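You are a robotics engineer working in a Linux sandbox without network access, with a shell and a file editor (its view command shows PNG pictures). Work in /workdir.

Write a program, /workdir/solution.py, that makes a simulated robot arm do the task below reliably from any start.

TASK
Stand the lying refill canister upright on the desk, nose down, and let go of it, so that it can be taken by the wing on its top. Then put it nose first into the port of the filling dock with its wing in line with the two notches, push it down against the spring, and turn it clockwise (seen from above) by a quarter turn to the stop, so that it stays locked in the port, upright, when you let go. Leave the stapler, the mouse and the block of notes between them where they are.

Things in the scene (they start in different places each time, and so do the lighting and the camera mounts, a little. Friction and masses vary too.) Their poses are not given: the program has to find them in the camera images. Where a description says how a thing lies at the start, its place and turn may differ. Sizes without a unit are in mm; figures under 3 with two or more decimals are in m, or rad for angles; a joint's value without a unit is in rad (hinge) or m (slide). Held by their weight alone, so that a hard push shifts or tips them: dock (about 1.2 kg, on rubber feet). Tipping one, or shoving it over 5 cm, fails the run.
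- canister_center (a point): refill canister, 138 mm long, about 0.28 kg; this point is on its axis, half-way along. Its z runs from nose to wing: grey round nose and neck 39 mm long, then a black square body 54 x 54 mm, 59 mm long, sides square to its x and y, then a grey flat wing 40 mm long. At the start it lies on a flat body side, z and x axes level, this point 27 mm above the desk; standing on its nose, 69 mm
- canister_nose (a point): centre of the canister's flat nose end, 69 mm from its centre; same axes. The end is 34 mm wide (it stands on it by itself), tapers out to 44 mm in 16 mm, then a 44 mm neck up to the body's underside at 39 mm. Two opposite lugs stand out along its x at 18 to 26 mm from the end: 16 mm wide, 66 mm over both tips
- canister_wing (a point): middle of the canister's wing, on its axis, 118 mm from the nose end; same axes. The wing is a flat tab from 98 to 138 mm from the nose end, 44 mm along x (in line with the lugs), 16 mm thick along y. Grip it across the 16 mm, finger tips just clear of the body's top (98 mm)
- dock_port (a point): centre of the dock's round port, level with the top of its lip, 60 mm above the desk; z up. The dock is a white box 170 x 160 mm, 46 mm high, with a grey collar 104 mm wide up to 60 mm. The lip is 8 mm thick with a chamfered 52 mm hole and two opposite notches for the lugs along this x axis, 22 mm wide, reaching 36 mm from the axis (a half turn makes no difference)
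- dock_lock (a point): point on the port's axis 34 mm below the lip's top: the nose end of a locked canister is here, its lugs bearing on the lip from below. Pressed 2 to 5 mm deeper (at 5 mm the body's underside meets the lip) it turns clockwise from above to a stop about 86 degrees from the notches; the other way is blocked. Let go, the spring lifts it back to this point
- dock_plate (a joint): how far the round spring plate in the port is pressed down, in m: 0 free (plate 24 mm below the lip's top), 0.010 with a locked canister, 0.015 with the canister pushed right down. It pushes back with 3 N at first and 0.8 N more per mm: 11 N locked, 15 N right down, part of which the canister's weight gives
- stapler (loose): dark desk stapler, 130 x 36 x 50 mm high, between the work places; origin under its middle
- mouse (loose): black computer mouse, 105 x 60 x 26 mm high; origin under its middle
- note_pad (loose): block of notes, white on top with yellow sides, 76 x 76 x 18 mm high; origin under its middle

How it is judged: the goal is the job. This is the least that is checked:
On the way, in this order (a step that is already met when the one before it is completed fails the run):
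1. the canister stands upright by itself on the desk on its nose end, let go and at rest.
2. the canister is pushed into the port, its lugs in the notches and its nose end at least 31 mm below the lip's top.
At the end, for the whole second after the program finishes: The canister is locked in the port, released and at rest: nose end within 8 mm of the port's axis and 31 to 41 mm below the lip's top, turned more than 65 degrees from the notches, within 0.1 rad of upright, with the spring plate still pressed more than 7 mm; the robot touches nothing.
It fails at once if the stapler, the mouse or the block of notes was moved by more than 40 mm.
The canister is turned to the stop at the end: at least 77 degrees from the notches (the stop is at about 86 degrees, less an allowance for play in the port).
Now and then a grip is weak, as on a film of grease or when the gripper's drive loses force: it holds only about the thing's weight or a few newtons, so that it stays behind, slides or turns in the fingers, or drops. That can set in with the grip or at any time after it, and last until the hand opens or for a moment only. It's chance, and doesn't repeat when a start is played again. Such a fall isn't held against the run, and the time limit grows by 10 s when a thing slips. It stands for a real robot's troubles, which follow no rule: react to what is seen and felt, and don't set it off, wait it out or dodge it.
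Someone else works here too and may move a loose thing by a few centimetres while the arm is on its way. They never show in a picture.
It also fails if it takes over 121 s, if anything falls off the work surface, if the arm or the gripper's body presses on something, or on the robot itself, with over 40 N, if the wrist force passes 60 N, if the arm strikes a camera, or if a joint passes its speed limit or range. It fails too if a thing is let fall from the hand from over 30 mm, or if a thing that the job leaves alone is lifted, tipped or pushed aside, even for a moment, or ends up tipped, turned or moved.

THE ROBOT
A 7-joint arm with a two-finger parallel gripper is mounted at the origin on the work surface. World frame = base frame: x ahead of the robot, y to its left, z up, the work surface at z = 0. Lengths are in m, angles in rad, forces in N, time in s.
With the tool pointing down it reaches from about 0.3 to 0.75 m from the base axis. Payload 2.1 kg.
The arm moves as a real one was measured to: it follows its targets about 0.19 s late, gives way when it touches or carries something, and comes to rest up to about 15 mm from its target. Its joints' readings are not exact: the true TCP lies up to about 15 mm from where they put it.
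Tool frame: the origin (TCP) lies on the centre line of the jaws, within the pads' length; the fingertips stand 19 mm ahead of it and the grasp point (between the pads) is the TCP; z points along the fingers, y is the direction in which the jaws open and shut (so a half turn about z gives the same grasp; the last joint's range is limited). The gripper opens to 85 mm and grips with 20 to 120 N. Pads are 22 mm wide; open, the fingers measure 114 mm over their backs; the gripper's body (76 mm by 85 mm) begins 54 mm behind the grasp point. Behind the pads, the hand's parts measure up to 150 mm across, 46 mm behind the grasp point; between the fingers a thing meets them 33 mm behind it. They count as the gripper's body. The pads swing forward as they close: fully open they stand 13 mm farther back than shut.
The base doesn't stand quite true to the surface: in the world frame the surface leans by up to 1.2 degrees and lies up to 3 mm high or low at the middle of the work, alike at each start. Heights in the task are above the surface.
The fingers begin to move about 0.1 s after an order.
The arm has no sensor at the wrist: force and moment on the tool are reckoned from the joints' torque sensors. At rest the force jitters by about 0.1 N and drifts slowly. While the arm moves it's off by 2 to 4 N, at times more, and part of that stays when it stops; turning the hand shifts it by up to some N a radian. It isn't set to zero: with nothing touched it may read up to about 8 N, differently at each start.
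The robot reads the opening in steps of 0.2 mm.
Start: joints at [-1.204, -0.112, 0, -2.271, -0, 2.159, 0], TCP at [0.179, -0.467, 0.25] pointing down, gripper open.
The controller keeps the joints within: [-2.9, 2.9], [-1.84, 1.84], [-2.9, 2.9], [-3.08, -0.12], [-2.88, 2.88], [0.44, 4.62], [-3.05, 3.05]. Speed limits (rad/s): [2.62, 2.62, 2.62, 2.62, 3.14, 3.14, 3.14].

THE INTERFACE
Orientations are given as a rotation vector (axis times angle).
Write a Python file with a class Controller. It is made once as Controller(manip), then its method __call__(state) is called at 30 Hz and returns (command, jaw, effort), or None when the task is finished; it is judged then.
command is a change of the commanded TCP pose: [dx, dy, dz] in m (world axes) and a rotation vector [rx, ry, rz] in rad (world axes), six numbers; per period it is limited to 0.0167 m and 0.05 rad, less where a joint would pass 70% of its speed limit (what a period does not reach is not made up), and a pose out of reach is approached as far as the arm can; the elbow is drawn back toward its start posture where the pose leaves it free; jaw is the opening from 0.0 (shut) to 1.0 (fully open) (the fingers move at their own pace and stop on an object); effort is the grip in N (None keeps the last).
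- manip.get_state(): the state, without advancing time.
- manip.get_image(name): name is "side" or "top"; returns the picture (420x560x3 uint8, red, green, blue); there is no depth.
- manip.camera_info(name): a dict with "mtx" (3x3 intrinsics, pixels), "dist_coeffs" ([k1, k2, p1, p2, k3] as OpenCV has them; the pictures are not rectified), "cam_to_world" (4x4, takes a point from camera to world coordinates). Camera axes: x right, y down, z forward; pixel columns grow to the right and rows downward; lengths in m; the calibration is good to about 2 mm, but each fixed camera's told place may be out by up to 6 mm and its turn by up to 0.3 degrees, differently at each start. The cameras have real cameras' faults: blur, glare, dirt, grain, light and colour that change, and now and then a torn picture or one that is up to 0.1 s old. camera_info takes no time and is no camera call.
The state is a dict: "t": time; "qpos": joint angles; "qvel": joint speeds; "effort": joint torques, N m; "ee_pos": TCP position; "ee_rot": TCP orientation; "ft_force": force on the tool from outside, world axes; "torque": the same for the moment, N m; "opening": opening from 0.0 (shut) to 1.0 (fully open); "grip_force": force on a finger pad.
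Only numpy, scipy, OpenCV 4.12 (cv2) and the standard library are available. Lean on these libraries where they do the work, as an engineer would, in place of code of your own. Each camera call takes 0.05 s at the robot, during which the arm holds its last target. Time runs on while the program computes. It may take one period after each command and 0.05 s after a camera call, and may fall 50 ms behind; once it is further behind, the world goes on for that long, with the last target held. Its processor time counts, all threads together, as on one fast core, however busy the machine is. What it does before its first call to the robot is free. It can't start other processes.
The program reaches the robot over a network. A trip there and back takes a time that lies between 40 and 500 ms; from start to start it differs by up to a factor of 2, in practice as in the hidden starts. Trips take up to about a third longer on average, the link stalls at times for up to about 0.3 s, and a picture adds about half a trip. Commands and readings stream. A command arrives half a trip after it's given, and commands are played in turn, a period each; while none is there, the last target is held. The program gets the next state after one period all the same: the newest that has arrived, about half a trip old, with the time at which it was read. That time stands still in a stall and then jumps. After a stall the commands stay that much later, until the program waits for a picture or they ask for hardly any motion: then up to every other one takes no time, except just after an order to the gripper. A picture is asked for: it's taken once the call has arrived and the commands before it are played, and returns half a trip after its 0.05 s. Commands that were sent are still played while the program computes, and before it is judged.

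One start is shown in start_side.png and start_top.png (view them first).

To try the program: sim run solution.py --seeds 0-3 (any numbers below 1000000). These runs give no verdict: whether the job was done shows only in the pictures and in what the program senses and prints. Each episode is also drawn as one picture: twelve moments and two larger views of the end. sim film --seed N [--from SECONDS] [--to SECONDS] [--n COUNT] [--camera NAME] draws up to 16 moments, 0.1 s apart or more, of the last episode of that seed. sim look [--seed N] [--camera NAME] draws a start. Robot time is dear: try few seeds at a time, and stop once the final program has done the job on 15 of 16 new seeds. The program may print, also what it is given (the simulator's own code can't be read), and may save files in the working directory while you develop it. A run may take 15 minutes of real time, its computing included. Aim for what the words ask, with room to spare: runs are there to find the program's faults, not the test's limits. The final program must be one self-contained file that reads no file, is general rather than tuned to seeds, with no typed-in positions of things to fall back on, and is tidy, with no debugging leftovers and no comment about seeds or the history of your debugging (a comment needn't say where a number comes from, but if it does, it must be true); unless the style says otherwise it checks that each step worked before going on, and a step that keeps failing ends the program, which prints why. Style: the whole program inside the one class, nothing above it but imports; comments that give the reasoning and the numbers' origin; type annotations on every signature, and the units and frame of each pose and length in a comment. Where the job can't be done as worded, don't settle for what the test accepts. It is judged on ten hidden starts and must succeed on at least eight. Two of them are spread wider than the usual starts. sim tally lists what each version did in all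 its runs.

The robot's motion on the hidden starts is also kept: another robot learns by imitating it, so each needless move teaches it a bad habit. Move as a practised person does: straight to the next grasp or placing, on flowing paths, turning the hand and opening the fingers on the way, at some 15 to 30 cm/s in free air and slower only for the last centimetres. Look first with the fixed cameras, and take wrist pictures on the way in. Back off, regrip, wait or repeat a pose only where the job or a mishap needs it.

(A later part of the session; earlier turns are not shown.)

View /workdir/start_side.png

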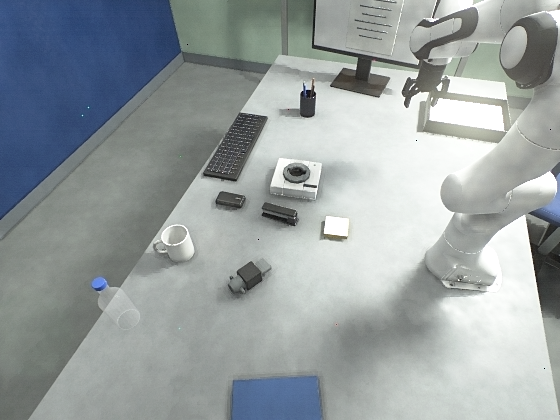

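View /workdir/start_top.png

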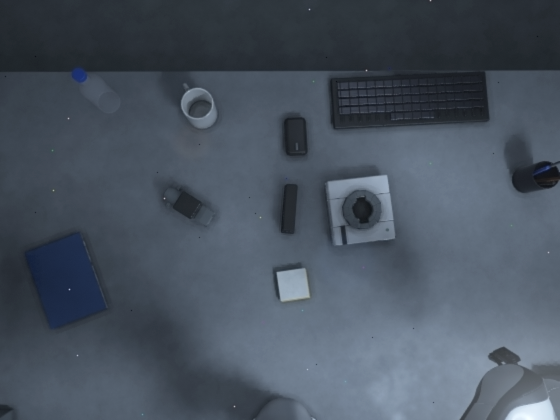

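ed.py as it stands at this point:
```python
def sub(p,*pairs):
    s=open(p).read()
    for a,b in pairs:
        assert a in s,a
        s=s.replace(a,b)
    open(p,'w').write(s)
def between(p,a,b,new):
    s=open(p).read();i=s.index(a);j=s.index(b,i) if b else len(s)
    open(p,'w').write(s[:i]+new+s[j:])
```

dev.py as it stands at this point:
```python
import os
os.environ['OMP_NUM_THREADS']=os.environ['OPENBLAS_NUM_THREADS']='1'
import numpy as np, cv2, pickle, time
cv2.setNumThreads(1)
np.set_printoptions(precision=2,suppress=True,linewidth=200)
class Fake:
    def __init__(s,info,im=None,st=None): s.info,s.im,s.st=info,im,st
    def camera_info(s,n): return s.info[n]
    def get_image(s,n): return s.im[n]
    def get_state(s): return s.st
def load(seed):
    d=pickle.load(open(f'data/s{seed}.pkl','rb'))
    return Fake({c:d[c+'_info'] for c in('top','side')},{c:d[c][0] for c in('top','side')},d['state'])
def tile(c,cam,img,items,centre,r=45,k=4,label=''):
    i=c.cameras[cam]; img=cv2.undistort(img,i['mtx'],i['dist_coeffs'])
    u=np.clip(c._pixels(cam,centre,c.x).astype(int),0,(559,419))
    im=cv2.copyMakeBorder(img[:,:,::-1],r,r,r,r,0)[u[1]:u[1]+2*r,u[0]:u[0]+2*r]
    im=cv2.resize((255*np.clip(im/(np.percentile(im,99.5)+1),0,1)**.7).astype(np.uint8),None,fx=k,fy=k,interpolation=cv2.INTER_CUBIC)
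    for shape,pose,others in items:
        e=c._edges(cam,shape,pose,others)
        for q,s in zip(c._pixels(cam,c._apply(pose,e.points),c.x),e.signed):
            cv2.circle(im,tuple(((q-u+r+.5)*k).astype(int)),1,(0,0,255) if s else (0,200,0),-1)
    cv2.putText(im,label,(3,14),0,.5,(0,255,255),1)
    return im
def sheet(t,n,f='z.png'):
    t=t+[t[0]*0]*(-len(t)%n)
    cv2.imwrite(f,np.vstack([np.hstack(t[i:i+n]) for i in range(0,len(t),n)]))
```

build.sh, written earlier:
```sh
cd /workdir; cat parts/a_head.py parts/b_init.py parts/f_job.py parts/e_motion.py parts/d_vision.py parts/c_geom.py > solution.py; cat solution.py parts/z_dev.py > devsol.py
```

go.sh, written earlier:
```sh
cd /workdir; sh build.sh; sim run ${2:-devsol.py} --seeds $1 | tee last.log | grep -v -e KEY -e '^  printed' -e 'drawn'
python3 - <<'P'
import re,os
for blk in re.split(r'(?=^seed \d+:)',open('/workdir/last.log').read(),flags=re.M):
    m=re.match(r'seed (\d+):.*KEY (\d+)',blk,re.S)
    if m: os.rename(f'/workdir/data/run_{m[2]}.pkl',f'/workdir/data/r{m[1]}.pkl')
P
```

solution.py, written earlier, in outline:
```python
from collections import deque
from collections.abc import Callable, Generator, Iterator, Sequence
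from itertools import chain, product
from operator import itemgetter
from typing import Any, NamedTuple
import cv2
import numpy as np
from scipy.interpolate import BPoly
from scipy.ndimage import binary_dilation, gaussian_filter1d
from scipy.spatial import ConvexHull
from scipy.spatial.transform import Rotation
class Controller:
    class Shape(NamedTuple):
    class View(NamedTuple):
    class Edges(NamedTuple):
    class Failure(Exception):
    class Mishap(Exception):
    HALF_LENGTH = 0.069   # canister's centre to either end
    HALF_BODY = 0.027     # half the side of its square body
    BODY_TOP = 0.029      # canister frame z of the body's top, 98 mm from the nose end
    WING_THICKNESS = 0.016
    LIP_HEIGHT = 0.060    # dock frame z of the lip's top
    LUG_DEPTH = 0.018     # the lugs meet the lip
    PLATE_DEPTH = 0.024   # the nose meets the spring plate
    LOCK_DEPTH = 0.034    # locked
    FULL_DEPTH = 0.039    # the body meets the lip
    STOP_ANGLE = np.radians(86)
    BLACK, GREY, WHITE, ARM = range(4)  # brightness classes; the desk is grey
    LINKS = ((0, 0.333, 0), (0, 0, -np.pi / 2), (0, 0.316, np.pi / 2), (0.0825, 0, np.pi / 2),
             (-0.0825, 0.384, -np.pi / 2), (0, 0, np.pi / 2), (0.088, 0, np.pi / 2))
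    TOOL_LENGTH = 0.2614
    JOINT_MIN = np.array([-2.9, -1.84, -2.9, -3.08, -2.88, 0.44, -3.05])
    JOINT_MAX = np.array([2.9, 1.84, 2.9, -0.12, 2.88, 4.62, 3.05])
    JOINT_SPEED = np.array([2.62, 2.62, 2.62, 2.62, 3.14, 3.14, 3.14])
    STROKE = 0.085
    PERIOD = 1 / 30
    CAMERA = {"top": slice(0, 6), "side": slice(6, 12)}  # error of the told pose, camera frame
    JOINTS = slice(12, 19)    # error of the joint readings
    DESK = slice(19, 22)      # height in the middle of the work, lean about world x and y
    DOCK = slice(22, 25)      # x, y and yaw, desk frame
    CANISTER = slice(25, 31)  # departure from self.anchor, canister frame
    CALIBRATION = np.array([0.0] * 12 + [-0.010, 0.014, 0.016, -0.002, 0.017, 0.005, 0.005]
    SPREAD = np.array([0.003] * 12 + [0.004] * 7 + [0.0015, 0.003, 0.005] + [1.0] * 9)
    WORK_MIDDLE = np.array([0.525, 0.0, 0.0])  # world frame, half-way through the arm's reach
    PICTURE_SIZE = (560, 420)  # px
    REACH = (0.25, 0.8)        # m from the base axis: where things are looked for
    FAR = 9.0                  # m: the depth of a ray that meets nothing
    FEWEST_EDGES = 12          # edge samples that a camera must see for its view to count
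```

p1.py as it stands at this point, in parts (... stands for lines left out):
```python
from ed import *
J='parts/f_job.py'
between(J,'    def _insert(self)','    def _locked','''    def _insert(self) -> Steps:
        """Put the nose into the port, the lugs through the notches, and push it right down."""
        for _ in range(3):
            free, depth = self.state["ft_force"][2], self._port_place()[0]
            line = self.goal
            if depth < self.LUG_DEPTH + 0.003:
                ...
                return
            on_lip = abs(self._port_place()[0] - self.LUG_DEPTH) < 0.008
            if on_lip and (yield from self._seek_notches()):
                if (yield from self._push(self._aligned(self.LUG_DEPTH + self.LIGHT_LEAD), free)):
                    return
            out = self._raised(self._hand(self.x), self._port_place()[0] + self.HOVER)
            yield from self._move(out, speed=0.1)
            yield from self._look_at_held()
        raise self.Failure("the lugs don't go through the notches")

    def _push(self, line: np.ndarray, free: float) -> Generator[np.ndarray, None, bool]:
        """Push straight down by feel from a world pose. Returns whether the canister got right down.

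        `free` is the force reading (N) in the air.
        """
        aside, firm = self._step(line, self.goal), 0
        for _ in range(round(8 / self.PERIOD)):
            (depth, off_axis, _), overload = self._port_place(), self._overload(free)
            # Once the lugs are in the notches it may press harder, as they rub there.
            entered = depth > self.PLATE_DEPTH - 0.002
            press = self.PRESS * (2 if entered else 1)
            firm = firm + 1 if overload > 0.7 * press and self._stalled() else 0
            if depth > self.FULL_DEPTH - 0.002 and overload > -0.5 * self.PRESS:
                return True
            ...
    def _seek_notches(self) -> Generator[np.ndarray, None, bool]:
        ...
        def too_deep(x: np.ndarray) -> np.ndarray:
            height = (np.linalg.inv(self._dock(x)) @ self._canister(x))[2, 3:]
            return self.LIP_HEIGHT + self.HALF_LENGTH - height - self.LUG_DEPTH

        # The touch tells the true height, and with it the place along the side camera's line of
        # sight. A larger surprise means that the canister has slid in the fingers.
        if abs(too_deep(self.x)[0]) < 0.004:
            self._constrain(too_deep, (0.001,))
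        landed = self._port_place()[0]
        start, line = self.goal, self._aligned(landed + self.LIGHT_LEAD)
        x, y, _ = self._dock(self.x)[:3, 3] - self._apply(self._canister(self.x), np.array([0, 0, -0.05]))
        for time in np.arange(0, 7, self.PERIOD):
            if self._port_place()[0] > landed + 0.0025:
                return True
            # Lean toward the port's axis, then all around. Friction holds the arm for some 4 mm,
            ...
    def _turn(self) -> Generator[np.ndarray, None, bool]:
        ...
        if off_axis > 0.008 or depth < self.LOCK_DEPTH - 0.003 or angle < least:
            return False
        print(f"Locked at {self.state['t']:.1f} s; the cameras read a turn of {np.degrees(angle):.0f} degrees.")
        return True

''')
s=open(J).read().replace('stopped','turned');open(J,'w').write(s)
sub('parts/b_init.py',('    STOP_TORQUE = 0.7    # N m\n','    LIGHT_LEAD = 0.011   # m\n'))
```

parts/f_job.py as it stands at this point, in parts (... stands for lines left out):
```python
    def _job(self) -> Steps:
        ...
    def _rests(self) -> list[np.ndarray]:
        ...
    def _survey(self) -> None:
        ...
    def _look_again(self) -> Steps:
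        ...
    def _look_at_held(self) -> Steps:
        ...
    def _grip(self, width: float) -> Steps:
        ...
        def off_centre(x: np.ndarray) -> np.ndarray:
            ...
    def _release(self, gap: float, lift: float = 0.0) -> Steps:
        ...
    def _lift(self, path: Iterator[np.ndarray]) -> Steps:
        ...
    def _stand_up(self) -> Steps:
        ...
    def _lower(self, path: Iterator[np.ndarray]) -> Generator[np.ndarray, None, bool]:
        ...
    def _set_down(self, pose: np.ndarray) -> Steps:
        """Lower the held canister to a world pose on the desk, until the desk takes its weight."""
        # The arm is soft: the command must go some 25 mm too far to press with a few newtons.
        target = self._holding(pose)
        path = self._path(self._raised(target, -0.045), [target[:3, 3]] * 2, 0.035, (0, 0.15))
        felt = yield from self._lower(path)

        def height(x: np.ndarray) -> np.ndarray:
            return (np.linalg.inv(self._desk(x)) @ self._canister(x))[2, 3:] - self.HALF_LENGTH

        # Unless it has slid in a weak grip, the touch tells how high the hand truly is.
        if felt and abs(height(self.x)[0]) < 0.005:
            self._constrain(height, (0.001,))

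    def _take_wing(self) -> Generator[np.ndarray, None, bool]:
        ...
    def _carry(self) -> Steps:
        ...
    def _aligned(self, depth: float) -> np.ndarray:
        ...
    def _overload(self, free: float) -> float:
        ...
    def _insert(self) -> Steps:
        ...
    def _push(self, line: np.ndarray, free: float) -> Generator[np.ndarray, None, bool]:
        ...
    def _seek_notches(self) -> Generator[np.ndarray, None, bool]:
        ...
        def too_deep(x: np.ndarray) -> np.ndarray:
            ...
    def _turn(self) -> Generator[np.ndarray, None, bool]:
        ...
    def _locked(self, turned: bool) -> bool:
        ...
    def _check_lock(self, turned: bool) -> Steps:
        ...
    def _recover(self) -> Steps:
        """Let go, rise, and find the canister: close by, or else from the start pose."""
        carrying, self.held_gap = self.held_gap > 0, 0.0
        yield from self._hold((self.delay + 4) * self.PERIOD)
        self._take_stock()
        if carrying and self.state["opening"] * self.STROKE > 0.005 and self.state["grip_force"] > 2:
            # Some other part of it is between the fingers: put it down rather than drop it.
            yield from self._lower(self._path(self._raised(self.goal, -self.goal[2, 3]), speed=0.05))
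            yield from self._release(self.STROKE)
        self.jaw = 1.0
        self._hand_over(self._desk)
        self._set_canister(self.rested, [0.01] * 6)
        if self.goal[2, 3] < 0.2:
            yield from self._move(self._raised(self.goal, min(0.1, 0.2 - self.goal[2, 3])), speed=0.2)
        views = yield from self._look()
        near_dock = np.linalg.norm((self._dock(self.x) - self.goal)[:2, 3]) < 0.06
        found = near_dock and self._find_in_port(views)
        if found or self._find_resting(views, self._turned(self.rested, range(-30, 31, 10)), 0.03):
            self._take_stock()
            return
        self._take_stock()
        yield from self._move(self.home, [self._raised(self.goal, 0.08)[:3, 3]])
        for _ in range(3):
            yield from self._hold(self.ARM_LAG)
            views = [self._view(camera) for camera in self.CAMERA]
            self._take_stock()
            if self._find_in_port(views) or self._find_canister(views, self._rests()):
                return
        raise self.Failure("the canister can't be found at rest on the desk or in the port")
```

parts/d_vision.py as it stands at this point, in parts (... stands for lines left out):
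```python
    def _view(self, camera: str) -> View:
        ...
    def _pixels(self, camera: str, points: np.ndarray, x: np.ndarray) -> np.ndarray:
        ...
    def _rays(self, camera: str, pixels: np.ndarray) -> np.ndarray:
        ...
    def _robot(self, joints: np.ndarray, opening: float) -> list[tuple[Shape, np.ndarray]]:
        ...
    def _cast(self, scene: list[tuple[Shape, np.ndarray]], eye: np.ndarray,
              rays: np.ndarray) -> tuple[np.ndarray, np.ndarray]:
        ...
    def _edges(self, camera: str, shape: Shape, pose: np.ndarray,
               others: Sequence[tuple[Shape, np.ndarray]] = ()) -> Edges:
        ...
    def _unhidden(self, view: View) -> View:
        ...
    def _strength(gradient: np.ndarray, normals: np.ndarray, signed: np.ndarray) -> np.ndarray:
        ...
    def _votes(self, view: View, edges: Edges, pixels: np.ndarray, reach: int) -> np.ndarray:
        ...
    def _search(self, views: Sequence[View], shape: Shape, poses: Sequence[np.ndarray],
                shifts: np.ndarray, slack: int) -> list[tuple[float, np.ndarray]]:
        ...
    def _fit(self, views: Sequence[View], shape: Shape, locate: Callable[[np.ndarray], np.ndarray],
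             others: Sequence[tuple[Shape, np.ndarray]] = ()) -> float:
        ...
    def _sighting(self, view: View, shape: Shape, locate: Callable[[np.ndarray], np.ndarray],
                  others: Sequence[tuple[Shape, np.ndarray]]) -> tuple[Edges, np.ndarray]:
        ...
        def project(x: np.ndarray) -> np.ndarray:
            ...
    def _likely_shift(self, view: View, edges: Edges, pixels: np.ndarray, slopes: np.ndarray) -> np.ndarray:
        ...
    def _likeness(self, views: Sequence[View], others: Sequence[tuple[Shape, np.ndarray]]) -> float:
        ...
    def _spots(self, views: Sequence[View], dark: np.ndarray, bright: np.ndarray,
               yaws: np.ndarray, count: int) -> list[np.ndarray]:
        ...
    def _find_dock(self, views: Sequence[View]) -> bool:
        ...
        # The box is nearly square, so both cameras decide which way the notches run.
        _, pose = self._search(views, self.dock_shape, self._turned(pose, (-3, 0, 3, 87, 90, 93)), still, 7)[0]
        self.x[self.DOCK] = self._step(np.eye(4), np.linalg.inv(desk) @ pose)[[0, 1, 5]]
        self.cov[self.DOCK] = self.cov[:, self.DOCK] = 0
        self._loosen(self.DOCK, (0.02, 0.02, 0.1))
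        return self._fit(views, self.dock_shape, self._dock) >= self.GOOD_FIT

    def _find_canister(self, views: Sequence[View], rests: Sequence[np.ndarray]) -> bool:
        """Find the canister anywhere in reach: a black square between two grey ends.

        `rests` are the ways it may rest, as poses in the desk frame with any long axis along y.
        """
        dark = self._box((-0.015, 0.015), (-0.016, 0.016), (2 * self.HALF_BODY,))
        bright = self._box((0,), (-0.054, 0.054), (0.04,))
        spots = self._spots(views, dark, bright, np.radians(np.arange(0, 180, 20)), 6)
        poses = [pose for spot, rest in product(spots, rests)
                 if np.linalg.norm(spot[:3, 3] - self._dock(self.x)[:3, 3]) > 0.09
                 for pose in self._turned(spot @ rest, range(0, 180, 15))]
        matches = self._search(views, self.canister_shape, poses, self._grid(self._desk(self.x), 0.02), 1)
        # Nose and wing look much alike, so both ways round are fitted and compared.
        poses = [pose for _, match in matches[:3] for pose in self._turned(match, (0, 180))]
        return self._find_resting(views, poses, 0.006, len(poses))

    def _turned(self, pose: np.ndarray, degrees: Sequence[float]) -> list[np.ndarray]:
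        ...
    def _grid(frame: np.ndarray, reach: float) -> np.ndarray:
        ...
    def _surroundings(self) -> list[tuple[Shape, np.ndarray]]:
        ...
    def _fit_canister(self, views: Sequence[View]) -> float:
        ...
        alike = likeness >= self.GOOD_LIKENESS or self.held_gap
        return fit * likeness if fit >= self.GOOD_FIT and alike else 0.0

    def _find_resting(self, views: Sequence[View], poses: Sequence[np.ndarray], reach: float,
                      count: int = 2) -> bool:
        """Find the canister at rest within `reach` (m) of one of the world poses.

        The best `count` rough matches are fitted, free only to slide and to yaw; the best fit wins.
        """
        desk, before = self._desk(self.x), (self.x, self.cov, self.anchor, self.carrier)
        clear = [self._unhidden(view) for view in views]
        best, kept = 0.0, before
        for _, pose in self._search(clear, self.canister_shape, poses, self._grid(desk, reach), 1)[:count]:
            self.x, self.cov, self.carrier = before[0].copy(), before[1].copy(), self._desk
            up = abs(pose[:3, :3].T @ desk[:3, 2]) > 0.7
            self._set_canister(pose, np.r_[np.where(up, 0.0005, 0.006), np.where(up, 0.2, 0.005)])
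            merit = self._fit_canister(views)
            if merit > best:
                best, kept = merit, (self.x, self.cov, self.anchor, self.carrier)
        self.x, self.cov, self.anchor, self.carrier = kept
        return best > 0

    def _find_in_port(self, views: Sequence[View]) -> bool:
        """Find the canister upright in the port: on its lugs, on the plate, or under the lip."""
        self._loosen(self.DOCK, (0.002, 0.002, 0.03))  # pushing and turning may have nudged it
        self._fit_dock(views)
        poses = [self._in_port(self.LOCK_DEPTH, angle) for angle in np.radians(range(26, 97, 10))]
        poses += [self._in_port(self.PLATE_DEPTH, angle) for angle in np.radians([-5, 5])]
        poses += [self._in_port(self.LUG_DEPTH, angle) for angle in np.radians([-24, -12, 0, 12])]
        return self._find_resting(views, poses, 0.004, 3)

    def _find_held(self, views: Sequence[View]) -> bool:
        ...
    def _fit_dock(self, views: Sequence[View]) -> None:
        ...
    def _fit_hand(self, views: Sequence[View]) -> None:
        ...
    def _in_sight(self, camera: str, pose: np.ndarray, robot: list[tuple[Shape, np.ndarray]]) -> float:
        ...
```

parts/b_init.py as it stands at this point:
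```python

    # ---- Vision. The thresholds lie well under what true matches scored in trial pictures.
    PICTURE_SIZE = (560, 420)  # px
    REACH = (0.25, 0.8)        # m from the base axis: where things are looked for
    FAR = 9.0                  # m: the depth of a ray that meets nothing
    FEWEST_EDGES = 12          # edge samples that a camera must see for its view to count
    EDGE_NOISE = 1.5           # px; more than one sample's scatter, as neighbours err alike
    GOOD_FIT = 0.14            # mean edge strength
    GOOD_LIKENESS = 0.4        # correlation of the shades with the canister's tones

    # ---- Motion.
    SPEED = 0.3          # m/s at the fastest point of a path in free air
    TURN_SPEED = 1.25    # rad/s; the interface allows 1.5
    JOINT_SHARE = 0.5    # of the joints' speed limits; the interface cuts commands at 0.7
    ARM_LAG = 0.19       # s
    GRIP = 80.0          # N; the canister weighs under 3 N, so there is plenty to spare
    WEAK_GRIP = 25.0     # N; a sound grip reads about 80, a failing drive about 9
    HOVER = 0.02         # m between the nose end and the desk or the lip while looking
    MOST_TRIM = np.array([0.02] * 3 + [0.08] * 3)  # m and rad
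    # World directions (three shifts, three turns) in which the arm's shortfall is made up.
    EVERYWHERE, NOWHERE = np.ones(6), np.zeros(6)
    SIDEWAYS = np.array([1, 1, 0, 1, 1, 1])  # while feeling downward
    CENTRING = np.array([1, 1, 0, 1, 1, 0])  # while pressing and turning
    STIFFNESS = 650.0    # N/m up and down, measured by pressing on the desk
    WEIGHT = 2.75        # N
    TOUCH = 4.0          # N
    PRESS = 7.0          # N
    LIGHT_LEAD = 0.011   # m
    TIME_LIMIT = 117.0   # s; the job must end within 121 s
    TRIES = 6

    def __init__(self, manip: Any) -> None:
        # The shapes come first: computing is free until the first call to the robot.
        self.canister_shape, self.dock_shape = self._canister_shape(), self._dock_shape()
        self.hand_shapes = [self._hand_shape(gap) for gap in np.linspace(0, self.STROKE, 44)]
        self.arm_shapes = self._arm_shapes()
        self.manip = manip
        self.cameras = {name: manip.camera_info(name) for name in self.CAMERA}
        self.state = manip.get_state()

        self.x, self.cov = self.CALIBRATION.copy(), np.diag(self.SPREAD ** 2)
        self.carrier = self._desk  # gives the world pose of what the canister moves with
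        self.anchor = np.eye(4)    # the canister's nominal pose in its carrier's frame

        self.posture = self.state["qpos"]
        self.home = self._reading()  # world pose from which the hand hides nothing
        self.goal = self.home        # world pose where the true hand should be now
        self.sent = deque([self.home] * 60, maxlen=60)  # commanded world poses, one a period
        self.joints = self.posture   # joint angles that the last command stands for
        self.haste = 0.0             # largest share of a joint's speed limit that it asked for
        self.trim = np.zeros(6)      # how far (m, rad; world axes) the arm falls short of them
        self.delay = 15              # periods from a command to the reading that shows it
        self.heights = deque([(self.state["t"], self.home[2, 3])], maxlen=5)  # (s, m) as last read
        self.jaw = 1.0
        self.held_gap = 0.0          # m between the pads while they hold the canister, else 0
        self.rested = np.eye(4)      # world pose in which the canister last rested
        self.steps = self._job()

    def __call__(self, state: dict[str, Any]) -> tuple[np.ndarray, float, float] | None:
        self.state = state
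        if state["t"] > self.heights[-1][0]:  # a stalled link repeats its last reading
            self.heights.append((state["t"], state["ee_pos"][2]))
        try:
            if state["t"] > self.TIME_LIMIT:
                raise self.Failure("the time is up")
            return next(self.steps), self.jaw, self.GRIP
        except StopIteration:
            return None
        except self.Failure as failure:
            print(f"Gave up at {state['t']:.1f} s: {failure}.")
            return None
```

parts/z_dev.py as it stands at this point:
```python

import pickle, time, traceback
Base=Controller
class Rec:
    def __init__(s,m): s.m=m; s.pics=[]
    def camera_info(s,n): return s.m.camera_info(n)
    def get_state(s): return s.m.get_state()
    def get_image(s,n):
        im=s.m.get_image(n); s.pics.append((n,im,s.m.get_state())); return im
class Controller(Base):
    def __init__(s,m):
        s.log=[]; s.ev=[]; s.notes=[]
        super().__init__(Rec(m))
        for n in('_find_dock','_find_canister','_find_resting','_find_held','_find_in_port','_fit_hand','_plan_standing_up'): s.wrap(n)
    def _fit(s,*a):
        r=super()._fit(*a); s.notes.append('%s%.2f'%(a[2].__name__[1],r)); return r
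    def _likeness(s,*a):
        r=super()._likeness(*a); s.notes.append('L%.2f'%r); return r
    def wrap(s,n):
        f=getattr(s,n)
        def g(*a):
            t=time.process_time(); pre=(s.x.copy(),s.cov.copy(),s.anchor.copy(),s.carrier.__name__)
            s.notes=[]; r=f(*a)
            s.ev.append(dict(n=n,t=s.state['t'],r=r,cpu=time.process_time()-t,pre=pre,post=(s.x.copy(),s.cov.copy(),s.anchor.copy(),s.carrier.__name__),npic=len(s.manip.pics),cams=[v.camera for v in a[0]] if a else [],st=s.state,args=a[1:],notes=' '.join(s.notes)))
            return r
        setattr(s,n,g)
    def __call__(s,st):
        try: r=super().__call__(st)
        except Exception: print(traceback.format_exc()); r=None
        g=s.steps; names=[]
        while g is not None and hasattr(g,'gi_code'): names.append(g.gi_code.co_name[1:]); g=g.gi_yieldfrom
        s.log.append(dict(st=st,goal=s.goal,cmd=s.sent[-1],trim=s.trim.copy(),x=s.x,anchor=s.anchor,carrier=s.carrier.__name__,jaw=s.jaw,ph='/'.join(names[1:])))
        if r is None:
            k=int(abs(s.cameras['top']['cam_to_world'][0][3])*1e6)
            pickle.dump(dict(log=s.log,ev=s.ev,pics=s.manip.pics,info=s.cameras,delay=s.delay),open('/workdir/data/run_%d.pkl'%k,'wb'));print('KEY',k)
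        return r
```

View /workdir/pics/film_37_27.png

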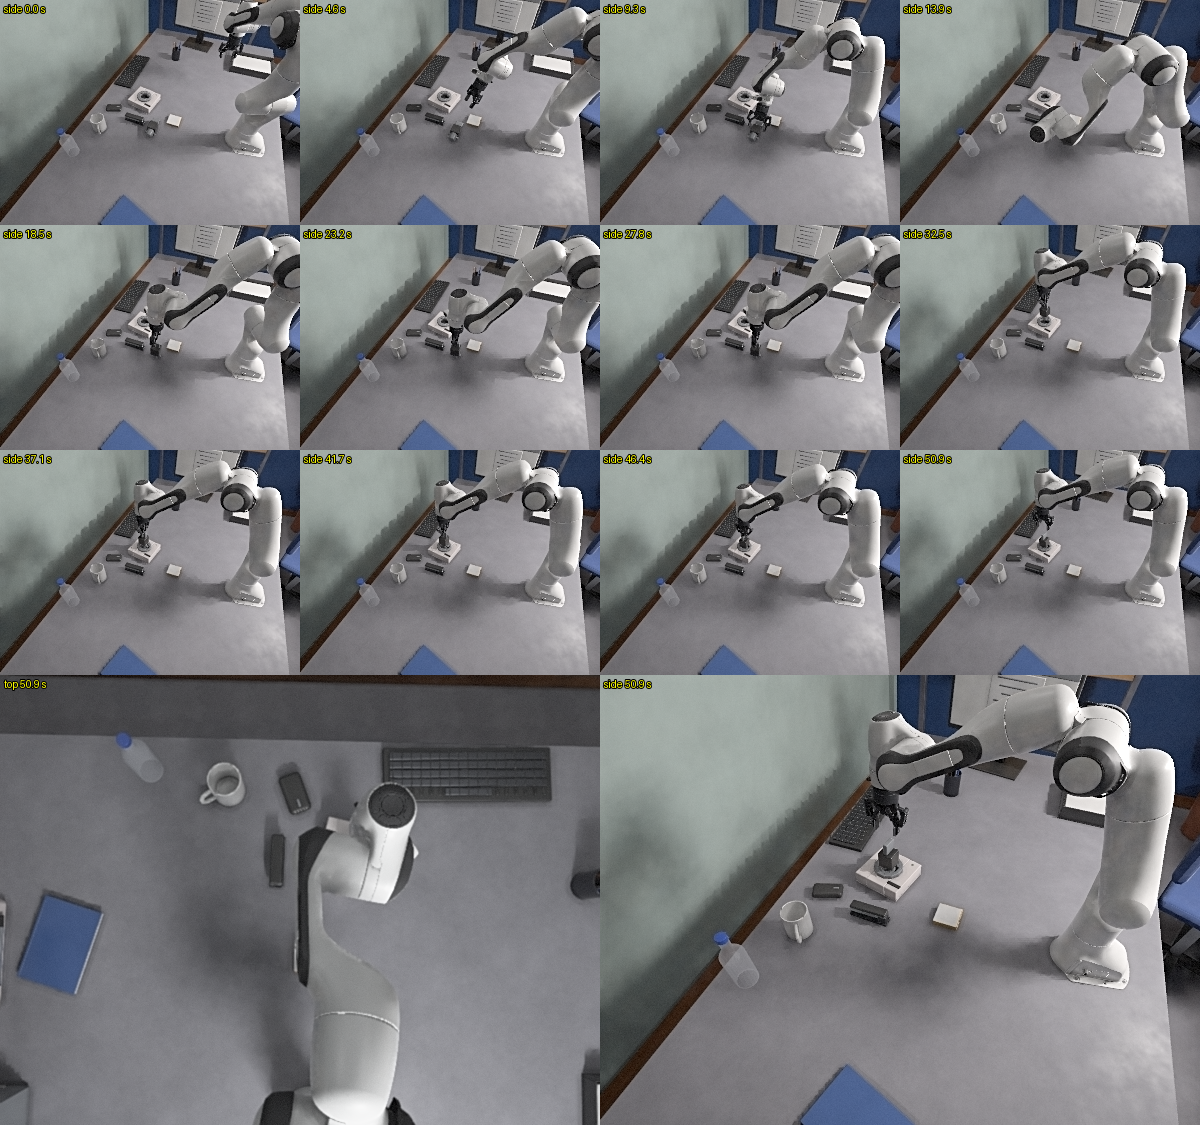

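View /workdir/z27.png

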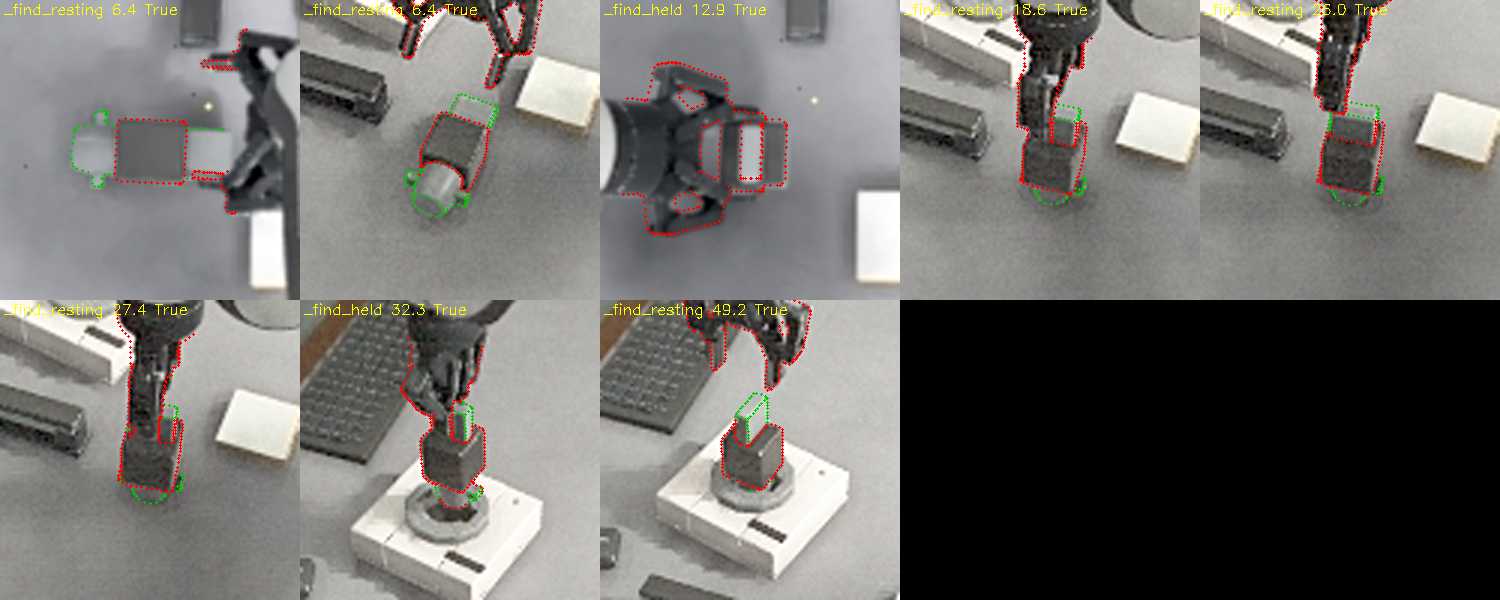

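```bash
cd /workdir && cat > p1.py <<'EOF'
from ed import *
J='parts/f_job.py'
between(J,'            # Lean toward the port','            eased =','''            # Stroke toward the port's axis and back, ever in a new direction. Friction swallows
            # some 10 mm of a stroke, and the port's wall guides the nose across its middle.
            # A little twisting eases the friction; it grows in case the turn is what is wrong.
            heading, stroke = np.arctan2(y, x) + 0.7 * time, 0.017 * np.sin(3 * time)
            twist = (0.04 + 0.012 * time) * np.sin(8 * time)
            search = (stroke * np.cos(heading), stroke * np.sin(heading), 0, 0, 0, twist)
''')
sub(J,('''        yield from self._look_at_held()
        yield from self._set_down(standing)
''','''        yield from self._look_at_held()
        if self._apply(self._holding(standing), np.array([0, 0, -self.TOOL_LENGTH]))[2] < 0.13:
            # It has turned in the fingers, and to make up for that the wrist would come too low.
            over = self._holding(self._raised(self.rested, self.HOVER))
            via = [self._raised(pose, 0.08)[:3, 3] for pose in (self.goal, over)]
            yield from self._move(over, via, turning=(0.12, 0.88))
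            yield from self._set_down(self.rested)
            yield from self._release(self.STROKE)
            raise self.Mishap("the canister turned in the fingers")
        yield from self._set_down(standing)
'''),('''            return (np.linalg.inv(self._desk(x)) @ self._canister(x))[2, 3:] - self.HALF_LENGTH
''','''            return (np.linalg.inv(self._desk(x)) @ self._canister(x))[2, 3:] - resting
'''),('''        target = self._holding(pose)
''','''        target, resting = self._holding(pose), (np.linalg.inv(self._desk(self.x)) @ pose)[2, 3]
'''),('''self._find_canister(views, self._rests()):
                return''','''self._find_canister(views, self._rests()) > self.SURE_MATCH:
                return'''))
V='parts/d_vision.py'
sub(V,('''rests: Sequence[np.ndarray]) -> bool:
        """Find the canister anywhere in reach: a black square between two grey ends.
''','''rests: Sequence[np.ndarray]) -> float:
        """Find the canister anywhere in reach: a black square between two grey ends.
'''),('''with any long axis along y.
''','''with any long axis along y.
        Returns the match's merit, 0 if there is none.
'''),('''count: int = 2) -> bool:''','''count: int = 2) -> float:'''),('''the best fit wins.
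''','''the best fit wins.
        Returns its merit, 0 if there is none.
'''),('        return best > 0\n','        return best\n'),('return self._find_resting(views, poses, 0.004, 3)','return self._find_resting(views, poses, 0.004, 3) > 0'))
sub('parts/b_init.py',('LIGHT_LEAD = 0.011','LIGHT_LEAD = 0.014'),('''with the canister's tones
''','''with the canister's tones
    SURE_MATCH = 0.12          # the two multiplied; the dark mouse and stapler scored less
'''))
sub('parts/z_dev.py',('''        s.log.append(''','''        if r is not None and s.inj and '/'.join(names[1:])==s.inj[0] or s.k>0:
            s.k+=1
            if r is not None and s.inj and s.inj[1]<=s.k<s.inj[1]+s.inj[2]: r=(r[0],min(1,st['opening']+.15),r[2])
        s.log.append('''),("s.log=[];","s.k=0; s.inj=INJ; s.log=[];"),("Base=Controller","Base=Controller\nINJ=None"))
EOF
python3 p1.py; sh build.sh; cat > inj.sh <<'EOF'
cd /workdir; sh build.sh; sed "s#^INJ=None#INJ=$2#" devsol.py > injsol.py; sh go.sh $1 injsol.py; grep drawn last.log
EOF
sh inj.sh 27,28 "('carry/lift',25,6)"; python3 summ.py 27 28
```

```text
seed 27: ran (64.75 s, 3.16 s of it while the program computed)
  peaks (forces smoothed over 0.04 s; joint_speed as a share of its limit): {'wrist_N': 16.77, 'joint_speed': 0.53}; upsets: ['canister was moved 32 mm at 4.2 s']
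    At 23.0 s the canister slipped out of the fingers.
    Locked at 63.1 s; the cameras read a turn of 84 degrees.
seed 28: ran (36.71 s, 3.52 s of it while the program computed)
  peaks (forces smoothed over 0.04 s; joint_speed as a share of its limit): {'wrist_N': 14.95, 'joint_speed': 0.7}
    At 22.6 s the canister slipped out of the fingers.
    Gave up at 33.2 s: the canister can't be found at rest on the desk or in the port.
2 run
seed 27 drawn, picture: /workdir/pics/film_39_27.png
seed 28 drawn, picture: /workdir/pics/film_39_28.png
27 delay 20 move 0.0 | reach 5.4 | grip 9.2 | [err [ 1.8 -0.7  2. ]] lift 10.1 | set_down 12.4 | release 14.8 | move 15.8 | reach 18.1 | grip 20.3 | [err [-5.   0.1  4. ]] lift 21.3 | recover 23.0 | move 28.2 | reach 33.3 | grip 36.5 | [err [ 2.8  1.1 -0.3]] lift 37.5 | set_down 39.9 | release 43.2 | move 44.3 | reach 46.8 | grip 48.9 | [err [-4.1 -2.8  3. ]] lift 49.8 | insert 51.9 | turn 57.9 | release 60.2 | check_lock 61.3
   off at depth -10,0,8,16,30: [1.6 0.2 1.1 0.9 4.2] t on lip 1.6 depth 39.6 off max 3.7 angle 89.6 tq 1.2
   resting 0.24870178376587176 c0.36 L0.69 c0.26 L0.70 c0.16 L0.39 c0.12 L0.33 c0.14 L0.55 c0.15 L0.52 dc 
   1.1 ts h0.36 dh[-0.3 -0.5  0.5] 
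   6.7 ts h0.42 dh[ 0.1 -0.3 -0.2] resting 0.22845524079395654 c0.31 L0.72 c0.32 L0.72 dc[-26.4  17.8   0.2  -0.   -0.    0.6] 
   13.1 t h0.26 dh[-1.7  1.8 -0.4] held True c0.50 L0.64 c0.57 L0.63 dc[-0.   0.9 -0.5  0.9 -0.  -0. ] 
   18.7 s h0.40 dh[-0.1  0.2  0.2] resting 0.1612107008840832 c0.28 L0.57 c0.24 L0.57 dc[ 6.1 -7.5 -0.1  0.   0.   1.9] 
   25.2 ts h0.44 dh[0.  0.  0.2] resting 0.0 c0.09 L0.25 c0.09 L0.30 c0.09 L0.28 dc[0. 0. 0. 0. 0. 0.] resting 0.0 c0.07 L-0.08 c0.06 L0.12 dc[0. 0. 0. 0. 0. 0.] resting 0.0 c0.08 L0.25 c0.09 L0.27 c0.06 L0.27 dc[0. 0. 0. 0. 0. 0.] resting 0.21058027642454819 c0.30 L0.71 c0.22 L0.71 c0.24 L0.69 c0.15 L0.35 c0.16 L0.31 c0.21 L0.71 dc[-37.4  33.7 -41.5  47.6 -95.6 -99.6] 
   34.6 ts h0.32 dh[-0.4 -0.5 -0.1] resting 0.22051938700043908 c0.30 L0.75 c0.29 L0.75 dc[ 0.2 -0.2 -0.1 -0.  -0.  -0.4] 
   41.4 ts h0.31 dh[-0.4 -0.7 -1. ] held True c0.27 L0.73 c0.29 L0.76 dc[ 0.7 -1.1  1.   0.5  0.3 -0. ] 
   47.5 s h0.41 dh[-0.1  0.  -0. ] resting 0.18810905286032836 c0.29 L0.64 c0.27 L0.64 dc[ 0.2  0.6 -0.  -0.   0.  -2.3] 
   52.6 s h0.25 dh[ 0. -0.  0.] held True c0.38 L0.66 c0.40 L0.63 dc[-2.3  0.2 -0.  -0.  -0.1 -0. ] 
   63.1 s h0.30 dh[0.  0.1 0.1] resting 0.22650348262993167 c0.32 L0.70 c0.29 L0.69 c0.32 L0.63 dc[ 2.3 -3.6  5.3  0.1  0.2  4.7] 
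   dq [-8.5 13.4 16.1 -0.5 21.7  4.8  5.  -2.1  9.3 10.8]
28 delay 20 move 0.0 | reach 3.9 | grip 7.2 | [err [ 1.8 -4.2  6.2]] lift 8.1 | set_down 11.1 | release 14.2 | move 15.3 | reach 17.6 | grip 19.8 | [err [ 0.5 -0.5 -0.6]] lift 20.8 | recover 22.6
   resting 0.1716324692609988 c0.31 L0.56 c0.17 L0.27 c0.16 L0.25 c0.15 L0.19 c0.16 L0.22 c0.23 L0.59 dc 
   1.1 ts h0.44 dh[-0.2  0.  -0.2] 
   5.3 ts h0.44 dh[1.  2.6 0. ] resting 0.1537810077650345 c0.27 L0.56 c0.19 L0.58 dc[ 0.7 -0.3 -0.4  0.  -0.   0.8] 
   12.5 ts h0.49 dh[ 0.8 -0.8  0.6] held True c0.37 L0.65 c0.37 L0.65 dc[-1.4 -0.7 -1.3  0.  -0.   0. ] 
   18.4 s h0.49 dh[ 0.2 -0.4  0.2] resting 0.2738645700028308 c0.41 L0.65 c0.41 L0.67 dc[ 5.7 -3.5 -0.1  0.   0.   1. ] 
   25.1 ts h0.42 dh[ 0.3 -0.6 -0. ] resting 0.0 c0.01 L0.01 c0.01 L0.04 dc[0. 0. 0. 0. 0. 0.] resting 0.0 c0.09 L0.47 c0.08 L0.43 c0.07 L0.41 dc[0. 0. 0. 0. 0. 0.] resting 0.11104143569167653 c0.19 L0.59 c0.17 L0.53 c0.16 L0.55 c0.15 L0.57 c0.18 L0.52 c0.15 L0.55 dc[ 97.2 180.9 -38.8   8.6  96.1  87.5] resting 0.0 c0.09 L0.45 c0.06 L0.41 c0.08 L0.43 dc[0. 0. 0. 0. 0. 0.] resting 0.10549797382180841 c0.19 L0.56 c0.13 L0.42 c0.13 L0.42 c0.17 L0.53 c0.16 L0.55 c0.17 L0.56 dc[ 0.   0.   0.   0.   0.  -0.1] resting 0.0 c0.09 L0.45 c0.08 L0.43 c0.09 L0.41 dc[0. 0. 0. 0. 0. 0.] resting 0.10916360346741341 c0.19 L0.59 c0.18 L0.52 c0.16 L0.55 c0.18 L0.51 c0.17 L0.56 c0.15 L0.57 dc[-0.1 -0.2 -0.   0.   0.  -0.1] 
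   dq [-9.1 16.8 14.   0.7 16.3  2.6  5.7 -3.7  9.8 11.9]
```

```bash
cd /workdir && cat > t17.py <<'EOF'
from dev import *
from solution import Controller as C
import sys
d=pickle.load(open(f'data/r{sys.argv[1]}.pkl','rb'));c=C(Fake(d['info'],None,d['log'][0]['st']))
e=[e for e in d['ev'] if e['n']=='_find_canister'][-1]
c.x,c.cov,c.anchor=[z.copy() for z in e['post'][:3]];c.carrier=c._desk;c.state=e['st'];P=c._canister(c.x);T=[]
for n,im,_ in d['pics'][e['npic']-2:e['npic']]:
    T+=[tile(c,n,im,[],P[:3,3],r=50,k=6),tile(c,n,im,[(c.canister_shape,P,c._surroundings())],P[:3,3],r=50,k=6)]
sheet(T,2)
L=d['log'];S=np.array([2.62]*4+[3.14]*3)
for l in L:
    v=abs(l['st']['qvel'])/S
    if v.max()>.58: print(round(l['st']['t'],2),l['ph'],v,l['st']['qpos'])
EOF
python3 t17.py 28
```

View /workdir/z.png

View /workdir/pics/film_39_28.png

```text
26.79 recover/move [0.56 0.07 0.59 0.07 0.   0.   0.1 ] [ 0.2   0.03 -0.02 -2.01 -0.04  2.06 -3.  ]
26.82 recover/move [0.61 0.06 0.62 0.05 0.   0.   0.08] [ 0.25  0.03 -0.08 -2.02 -0.04  2.06 -3.01]
26.85 recover/move [0.63 0.06 0.63 0.05 0.   0.   0.06] [ 0.29  0.02 -0.12 -2.02 -0.04  2.06 -3.01]
26.86 recover/move [0.64 0.06 0.64 0.04 0.   0.   0.06] [ 0.31  0.02 -0.13 -2.02 -0.04  2.06 -3.02]
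26.89 recover/move [0.66 0.05 0.65 0.04 0.   0.   0.05] [ 0.36  0.02 -0.19 -2.02 -0.04  2.06 -3.02]
26.93 recover/move [0.68 0.05 0.66 0.03 0.   0.   0.04] [ 0.42  0.01 -0.25 -2.03 -0.04  2.06 -3.03]
26.96 recover/move [0.69 0.05 0.67 0.03 0.01 0.   0.03] [ 0.48  0.01 -0.3  -2.03 -0.04  2.06 -3.03]
26.99 recover/move [0.69 0.05 0.68 0.02 0.03 0.   0.03] [ 0.54  0.   -0.36 -2.03 -0.04  2.06 -3.03]
27.02 recover/move [0.7  0.06 0.68 0.02 0.05 0.   0.02] [ 0.6  -0.   -0.42 -2.03 -0.04  2.06 -3.03]
27.08 recover/move [0.7  0.07 0.69 0.02 0.08 0.   0.01] [ 0.71 -0.01 -0.53 -2.04 -0.05  2.06 -3.04]
27.12 recover/move [0.7  0.08 0.69 0.03 0.1  0.   0.01] [ 0.77 -0.02 -0.59 -2.04 -0.06  2.06 -3.04]
27.15 recover/move [0.7  0.1  0.69 0.03 0.13 0.   0.01] [ 0.83 -0.03 -0.65 -2.04 -0.07  2.06 -3.04]
27.18 recover/move [0.7  0.12 0.68 0.03 0.17 0.   0.01] [ 0.89 -0.04 -0.71 -2.04 -0.09  2.06 -3.04]
27.2 recover/move [0.7  0.14 0.68 0.04 0.19 0.   0.  ] [ 0.92 -0.04 -0.74 -2.04 -0.1   2.06 -3.04]
27.22 recover/move [0.7  0.16 0.68 0.04 0.22 0.   0.  ] [ 0.95 -0.05 -0.77 -2.05 -0.11  2.06 -3.04]
27.25 recover/move [0.69 0.2  0.67 0.05 0.3  0.02 0.  ] [ 1.01 -0.06 -0.82 -2.05 -0.14  2.06 -3.04]
27.28 recover/move [0.65 0.26 0.62 0.05 0.37 0.05 0.  ] [ 1.07 -0.08 -0.88 -2.05 -0.17  2.06 -3.04]
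```

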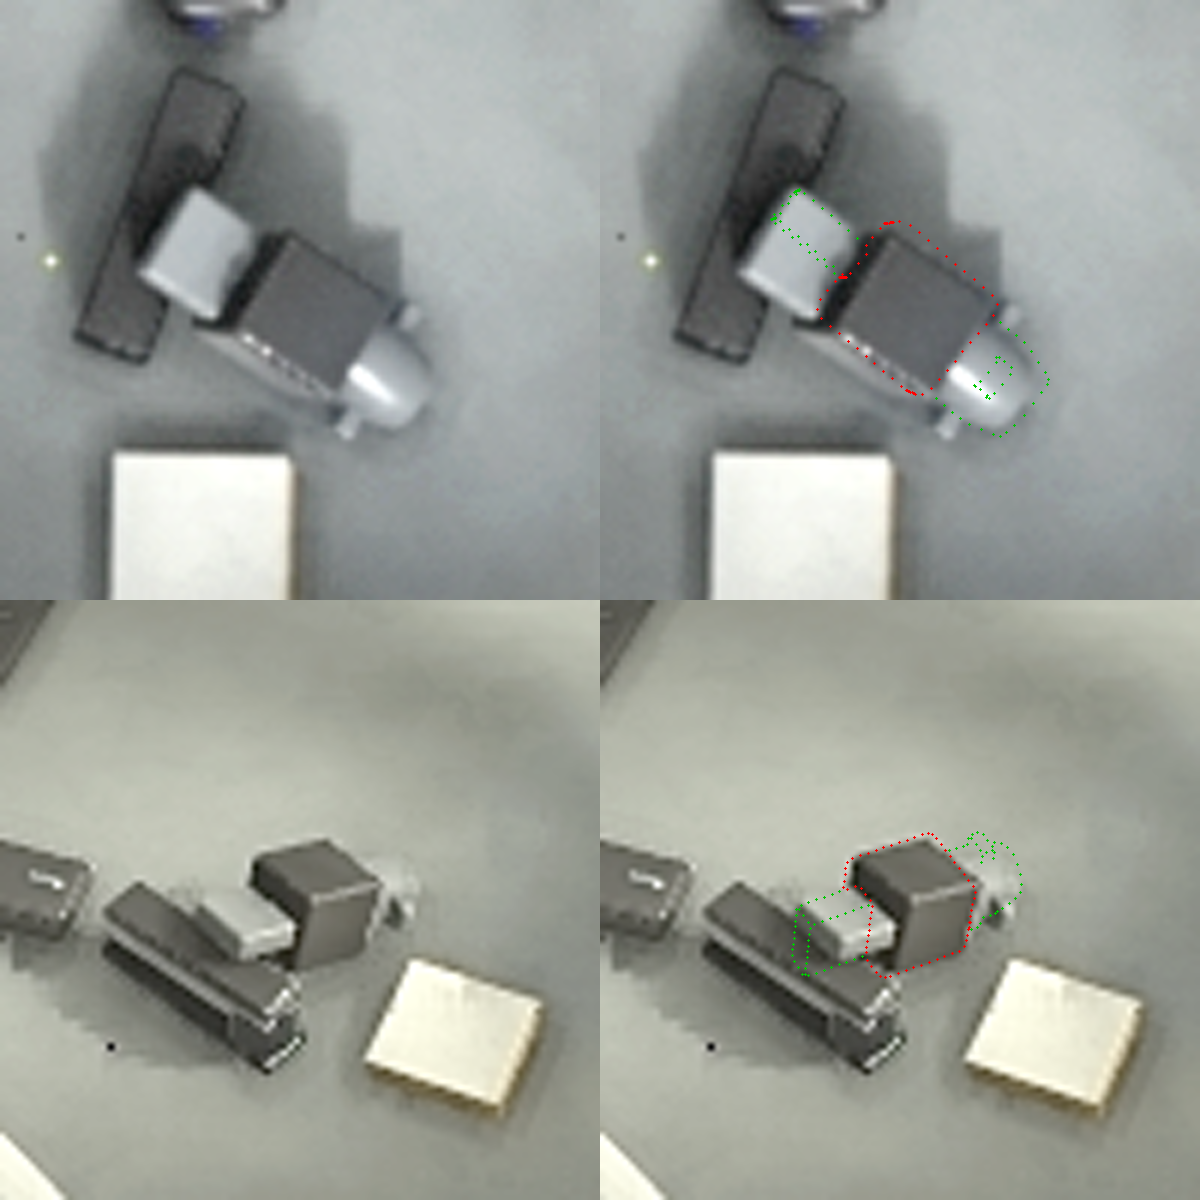

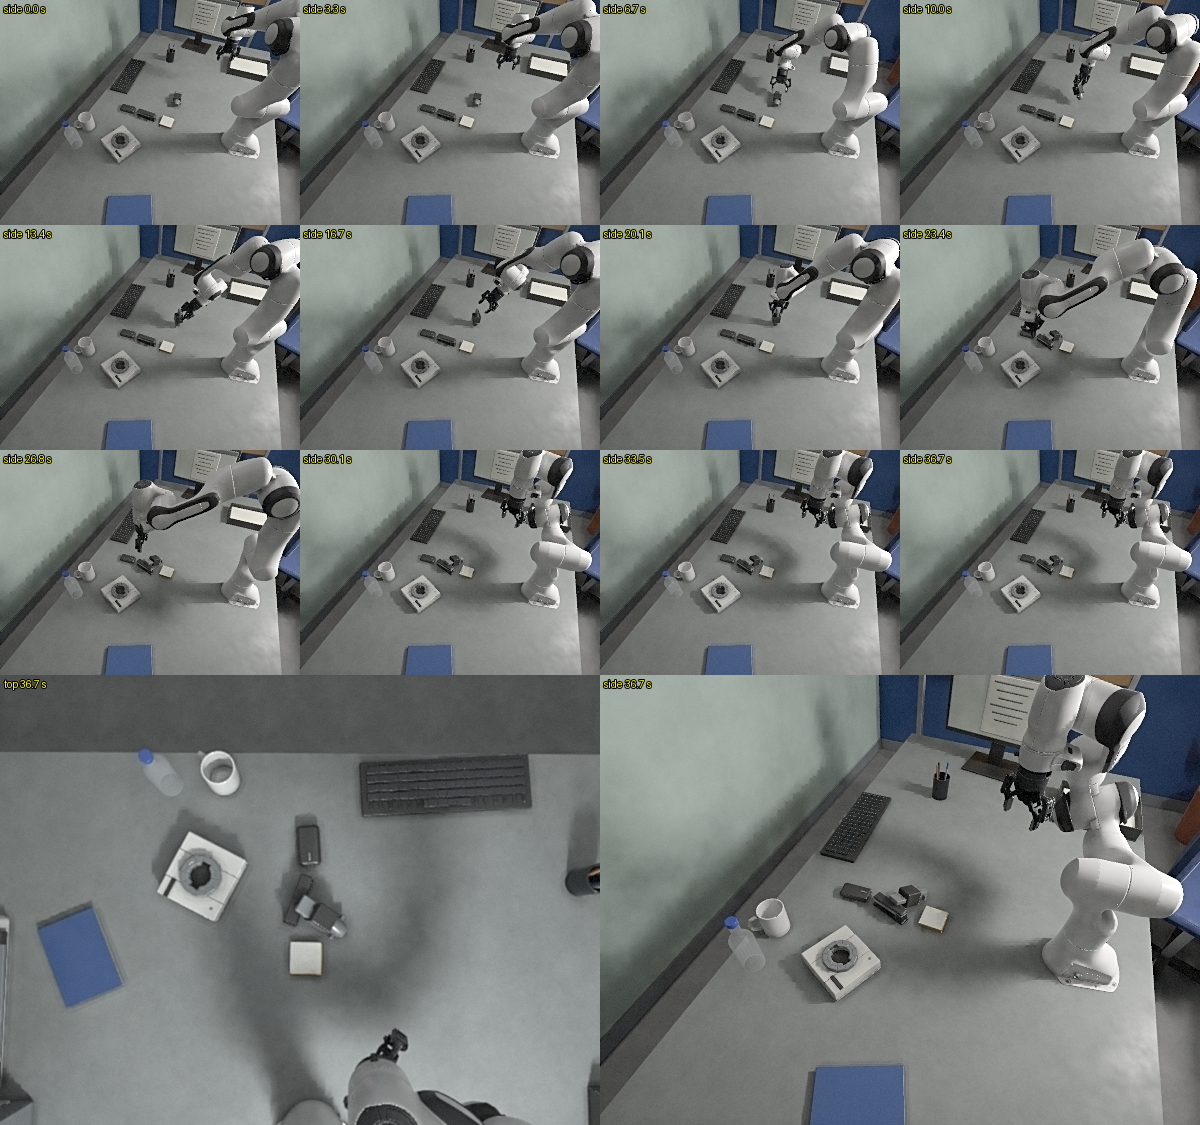

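```bash
cd /workdir && cat > p1.py <<'EOF'
from ed import *
J='parts/f_job.py'
sub(J,('''        yield from self._move(self.home, [self._raised(self.goal, 0.08)[:3, 3]])
''','''        homes = [[self.home @ self._pose(turn=(0, 0, half))] for half in (0, np.pi)]
        yield from self._move(homes[self._rate(homes)[0].argmin()][0], [self._raised(self.goal, 0.08)[:3, 3]])
'''))
EOF
python3 p1.py; sh inj.sh 29 "('stand_up/lift',38,8)"; python3 summ.py 29;  sh inj.sh 30 "('insert/push',45,40)"; python3 summ.py 30
```

```text
seed 29: ran (39.21 s, 2.13 s of it while the program computed)
  peaks (forces smoothed over 0.04 s; joint_speed as a share of its limit): {'wrist_N': 21.15, 'joint_speed': 0.53}
    At 7.9 s the canister slipped out of the fingers.
    Locked at 37.5 s; the cameras read a turn of 85 degrees.
1 run
seed 29 drawn, picture: /workdir/pics/film_40_29.png
29 delay 14 move 0.0 | reach 3.6 | grip 6.2 | [err [ 3.7 -2.   3. ]] lift 7.0 | recover 7.9 | move 9.6 | reach 11.7 | grip 14.4 | [err [ 4.  -1.   3.6]] lift 15.1 | set_down 17.4 | release 19.9 | move 20.7 | reach 23.0 | grip 24.8 | [err [-4.6  1.4  1.9]] lift 25.5 | insert 28.5 | turn 32.6 | release 34.7 | check_lock 35.6
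   off at depth -10,0,8,16,30: [2.1 1.3 1.9 1.6 2. ] t on lip 0.2 depth 38.9 off max 4.3 angle 88.9 tq 0.6
   resting 0.2673557297054723 c0.36 L0.75 c0.24 L0.70 c0.16 L0.27 c0.15 L0.36 c0.16 L0.26 c0.12 L0.38 dc 
   0.7 ts h0.42 dh[ 0.1 -0.  -0.2] 
   4.4 ts h0.45 dh[-0.7  1.7 -1.1] resting 0.30452480560690737 c0.41 L0.74 c0.41 L0.74 dc[-0.  -0.2 -0.2  0.   0.  -0.4] 
   10.2 s h0.44 dh[ 0.1 -0.2  0.2] resting 0.34585338619658607 c0.44 L0.79 c0.43 L0.80 dc[20.8  9.  -0.  -0.   0.  -0.2] 
   12.5 ts h0.25 dh[ 0.3  0.7 -0.2] resting 0.2715591237172742 c0.36 L0.75 c0.36 L0.75 dc[ 1.4 -1.5 -0.1  0.   0.  -0. ] 
   18.2 ts h0.44 dh[-1.4 -0.3 -1.5] held True c0.35 L0.52 c0.36 L0.53 dc[ 0.1  0.1  0.3 -0.2  0.  -0. ] 
   23.5 s h0.46 dh[ 0.1 -0.2  0. ] resting 0.2434517552212078 c0.40 L0.60 c0.41 L0.59 dc[ 3.1  0.9 -0.1  0.  -0.   4.8] 
   29.3 ts h0.29 dh[ 0.1 -0.6 -0.3] held True c0.32 L0.43 c0.31 L0.37 dc[ 0.7 -0.2 -0.1  0.   0.  -0. ] 
   37.5 ts h0.38 dh[0.2 0.1 0.5] resting 0.1900630509724838 c0.32 L0.59 c0.31 L0.59 c0.32 L0.59 dc[ 0.9  1.5  4.  -0.4  0.1  2.9] 
   dq [-9.2 15.9 15.3 -3.7 15.6  6.8  6.5 -5.7  9.3  9.2]
seed 30: ran (33.28 s, 1.59 s of it while the program computed)
  peaks (forces smoothed over 0.04 s; joint_speed as a share of its limit): {'wrist_N': 27.69, 'joint_speed': 0.5}
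    Locked at 31.6 s; the cameras read a turn of 83 degrees.
1 run
seed 30 drawn, picture: /workdir/pics/film_41_30.png
30 delay 18 move 0.0 | reach 4.2 | grip 7.3 | [err [3.8 2.9 4.4]] lift 8.1 | set_down 10.4 | release 13.0 | move 14.0 | reach 16.3 | grip 18.4 | [err [-5.4  0.3  2. ]] lift 19.3 | insert 21.8 | turn 25.9 | release 28.2 | check_lock 29.3
   off at depth -10,0,8,16,30: [1.3 1.3 2.  2.2 2.7] t on lip 0.3 depth 41.9 off max 10.0 angle 89.3 tq 0.5
   resting 0.2852376397495743 c0.37 L0.77 c0.32 L0.75 c0.37 L0.76 c0.32 L0.75 c0.18 L0.60 c0.16 L0.61 dc 
   0.9 ts h0.48 dh[ 1.1 -0.9  2. ] 
   5.6 ts h0.38 dh[-0.1  5.3 -2.5] resting 0.24160493967606006 c0.35 L0.70 c0.31 L0.71 dc[ 0.2 -0.2 -0.1  0.   0.  -1.1] 
   11.6 ts h0.33 dh[ 0.  -1.  -0.3] held True c0.30 L0.68 c0.39 L0.76 dc[-0.  -6.  -5.4 -5.6 -0.1  0.1] 
   17.0 s h0.51 dh[ 0.4 -0.5  0. ] resting 0.3272487600409113 c0.40 L0.82 c0.40 L0.82 dc[ 1.   2.6 -0.1  0.  -0.   1.2] 
   22.4 s h0.35 dh[ 0.3 -0.4 -0.1] held True c0.37 L0.63 c0.42 L0.71 dc[-0.4 -0.3  6.   0.1 -1.5  0.1] 
   31.6 ts h0.22 dh[ 0.3 -0.4  0.1] resting 0.29114343653984576 c0.45 L0.64 c0.46 L0.64 c0.21 L0.54 dc[  -0.4    4.1    4.5   -2.2    1.1 -173.5] 
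   dq [-8.5 16.7 18.7  0.7 20.8  9.   6.  -4.5 10.9 10.1]
```

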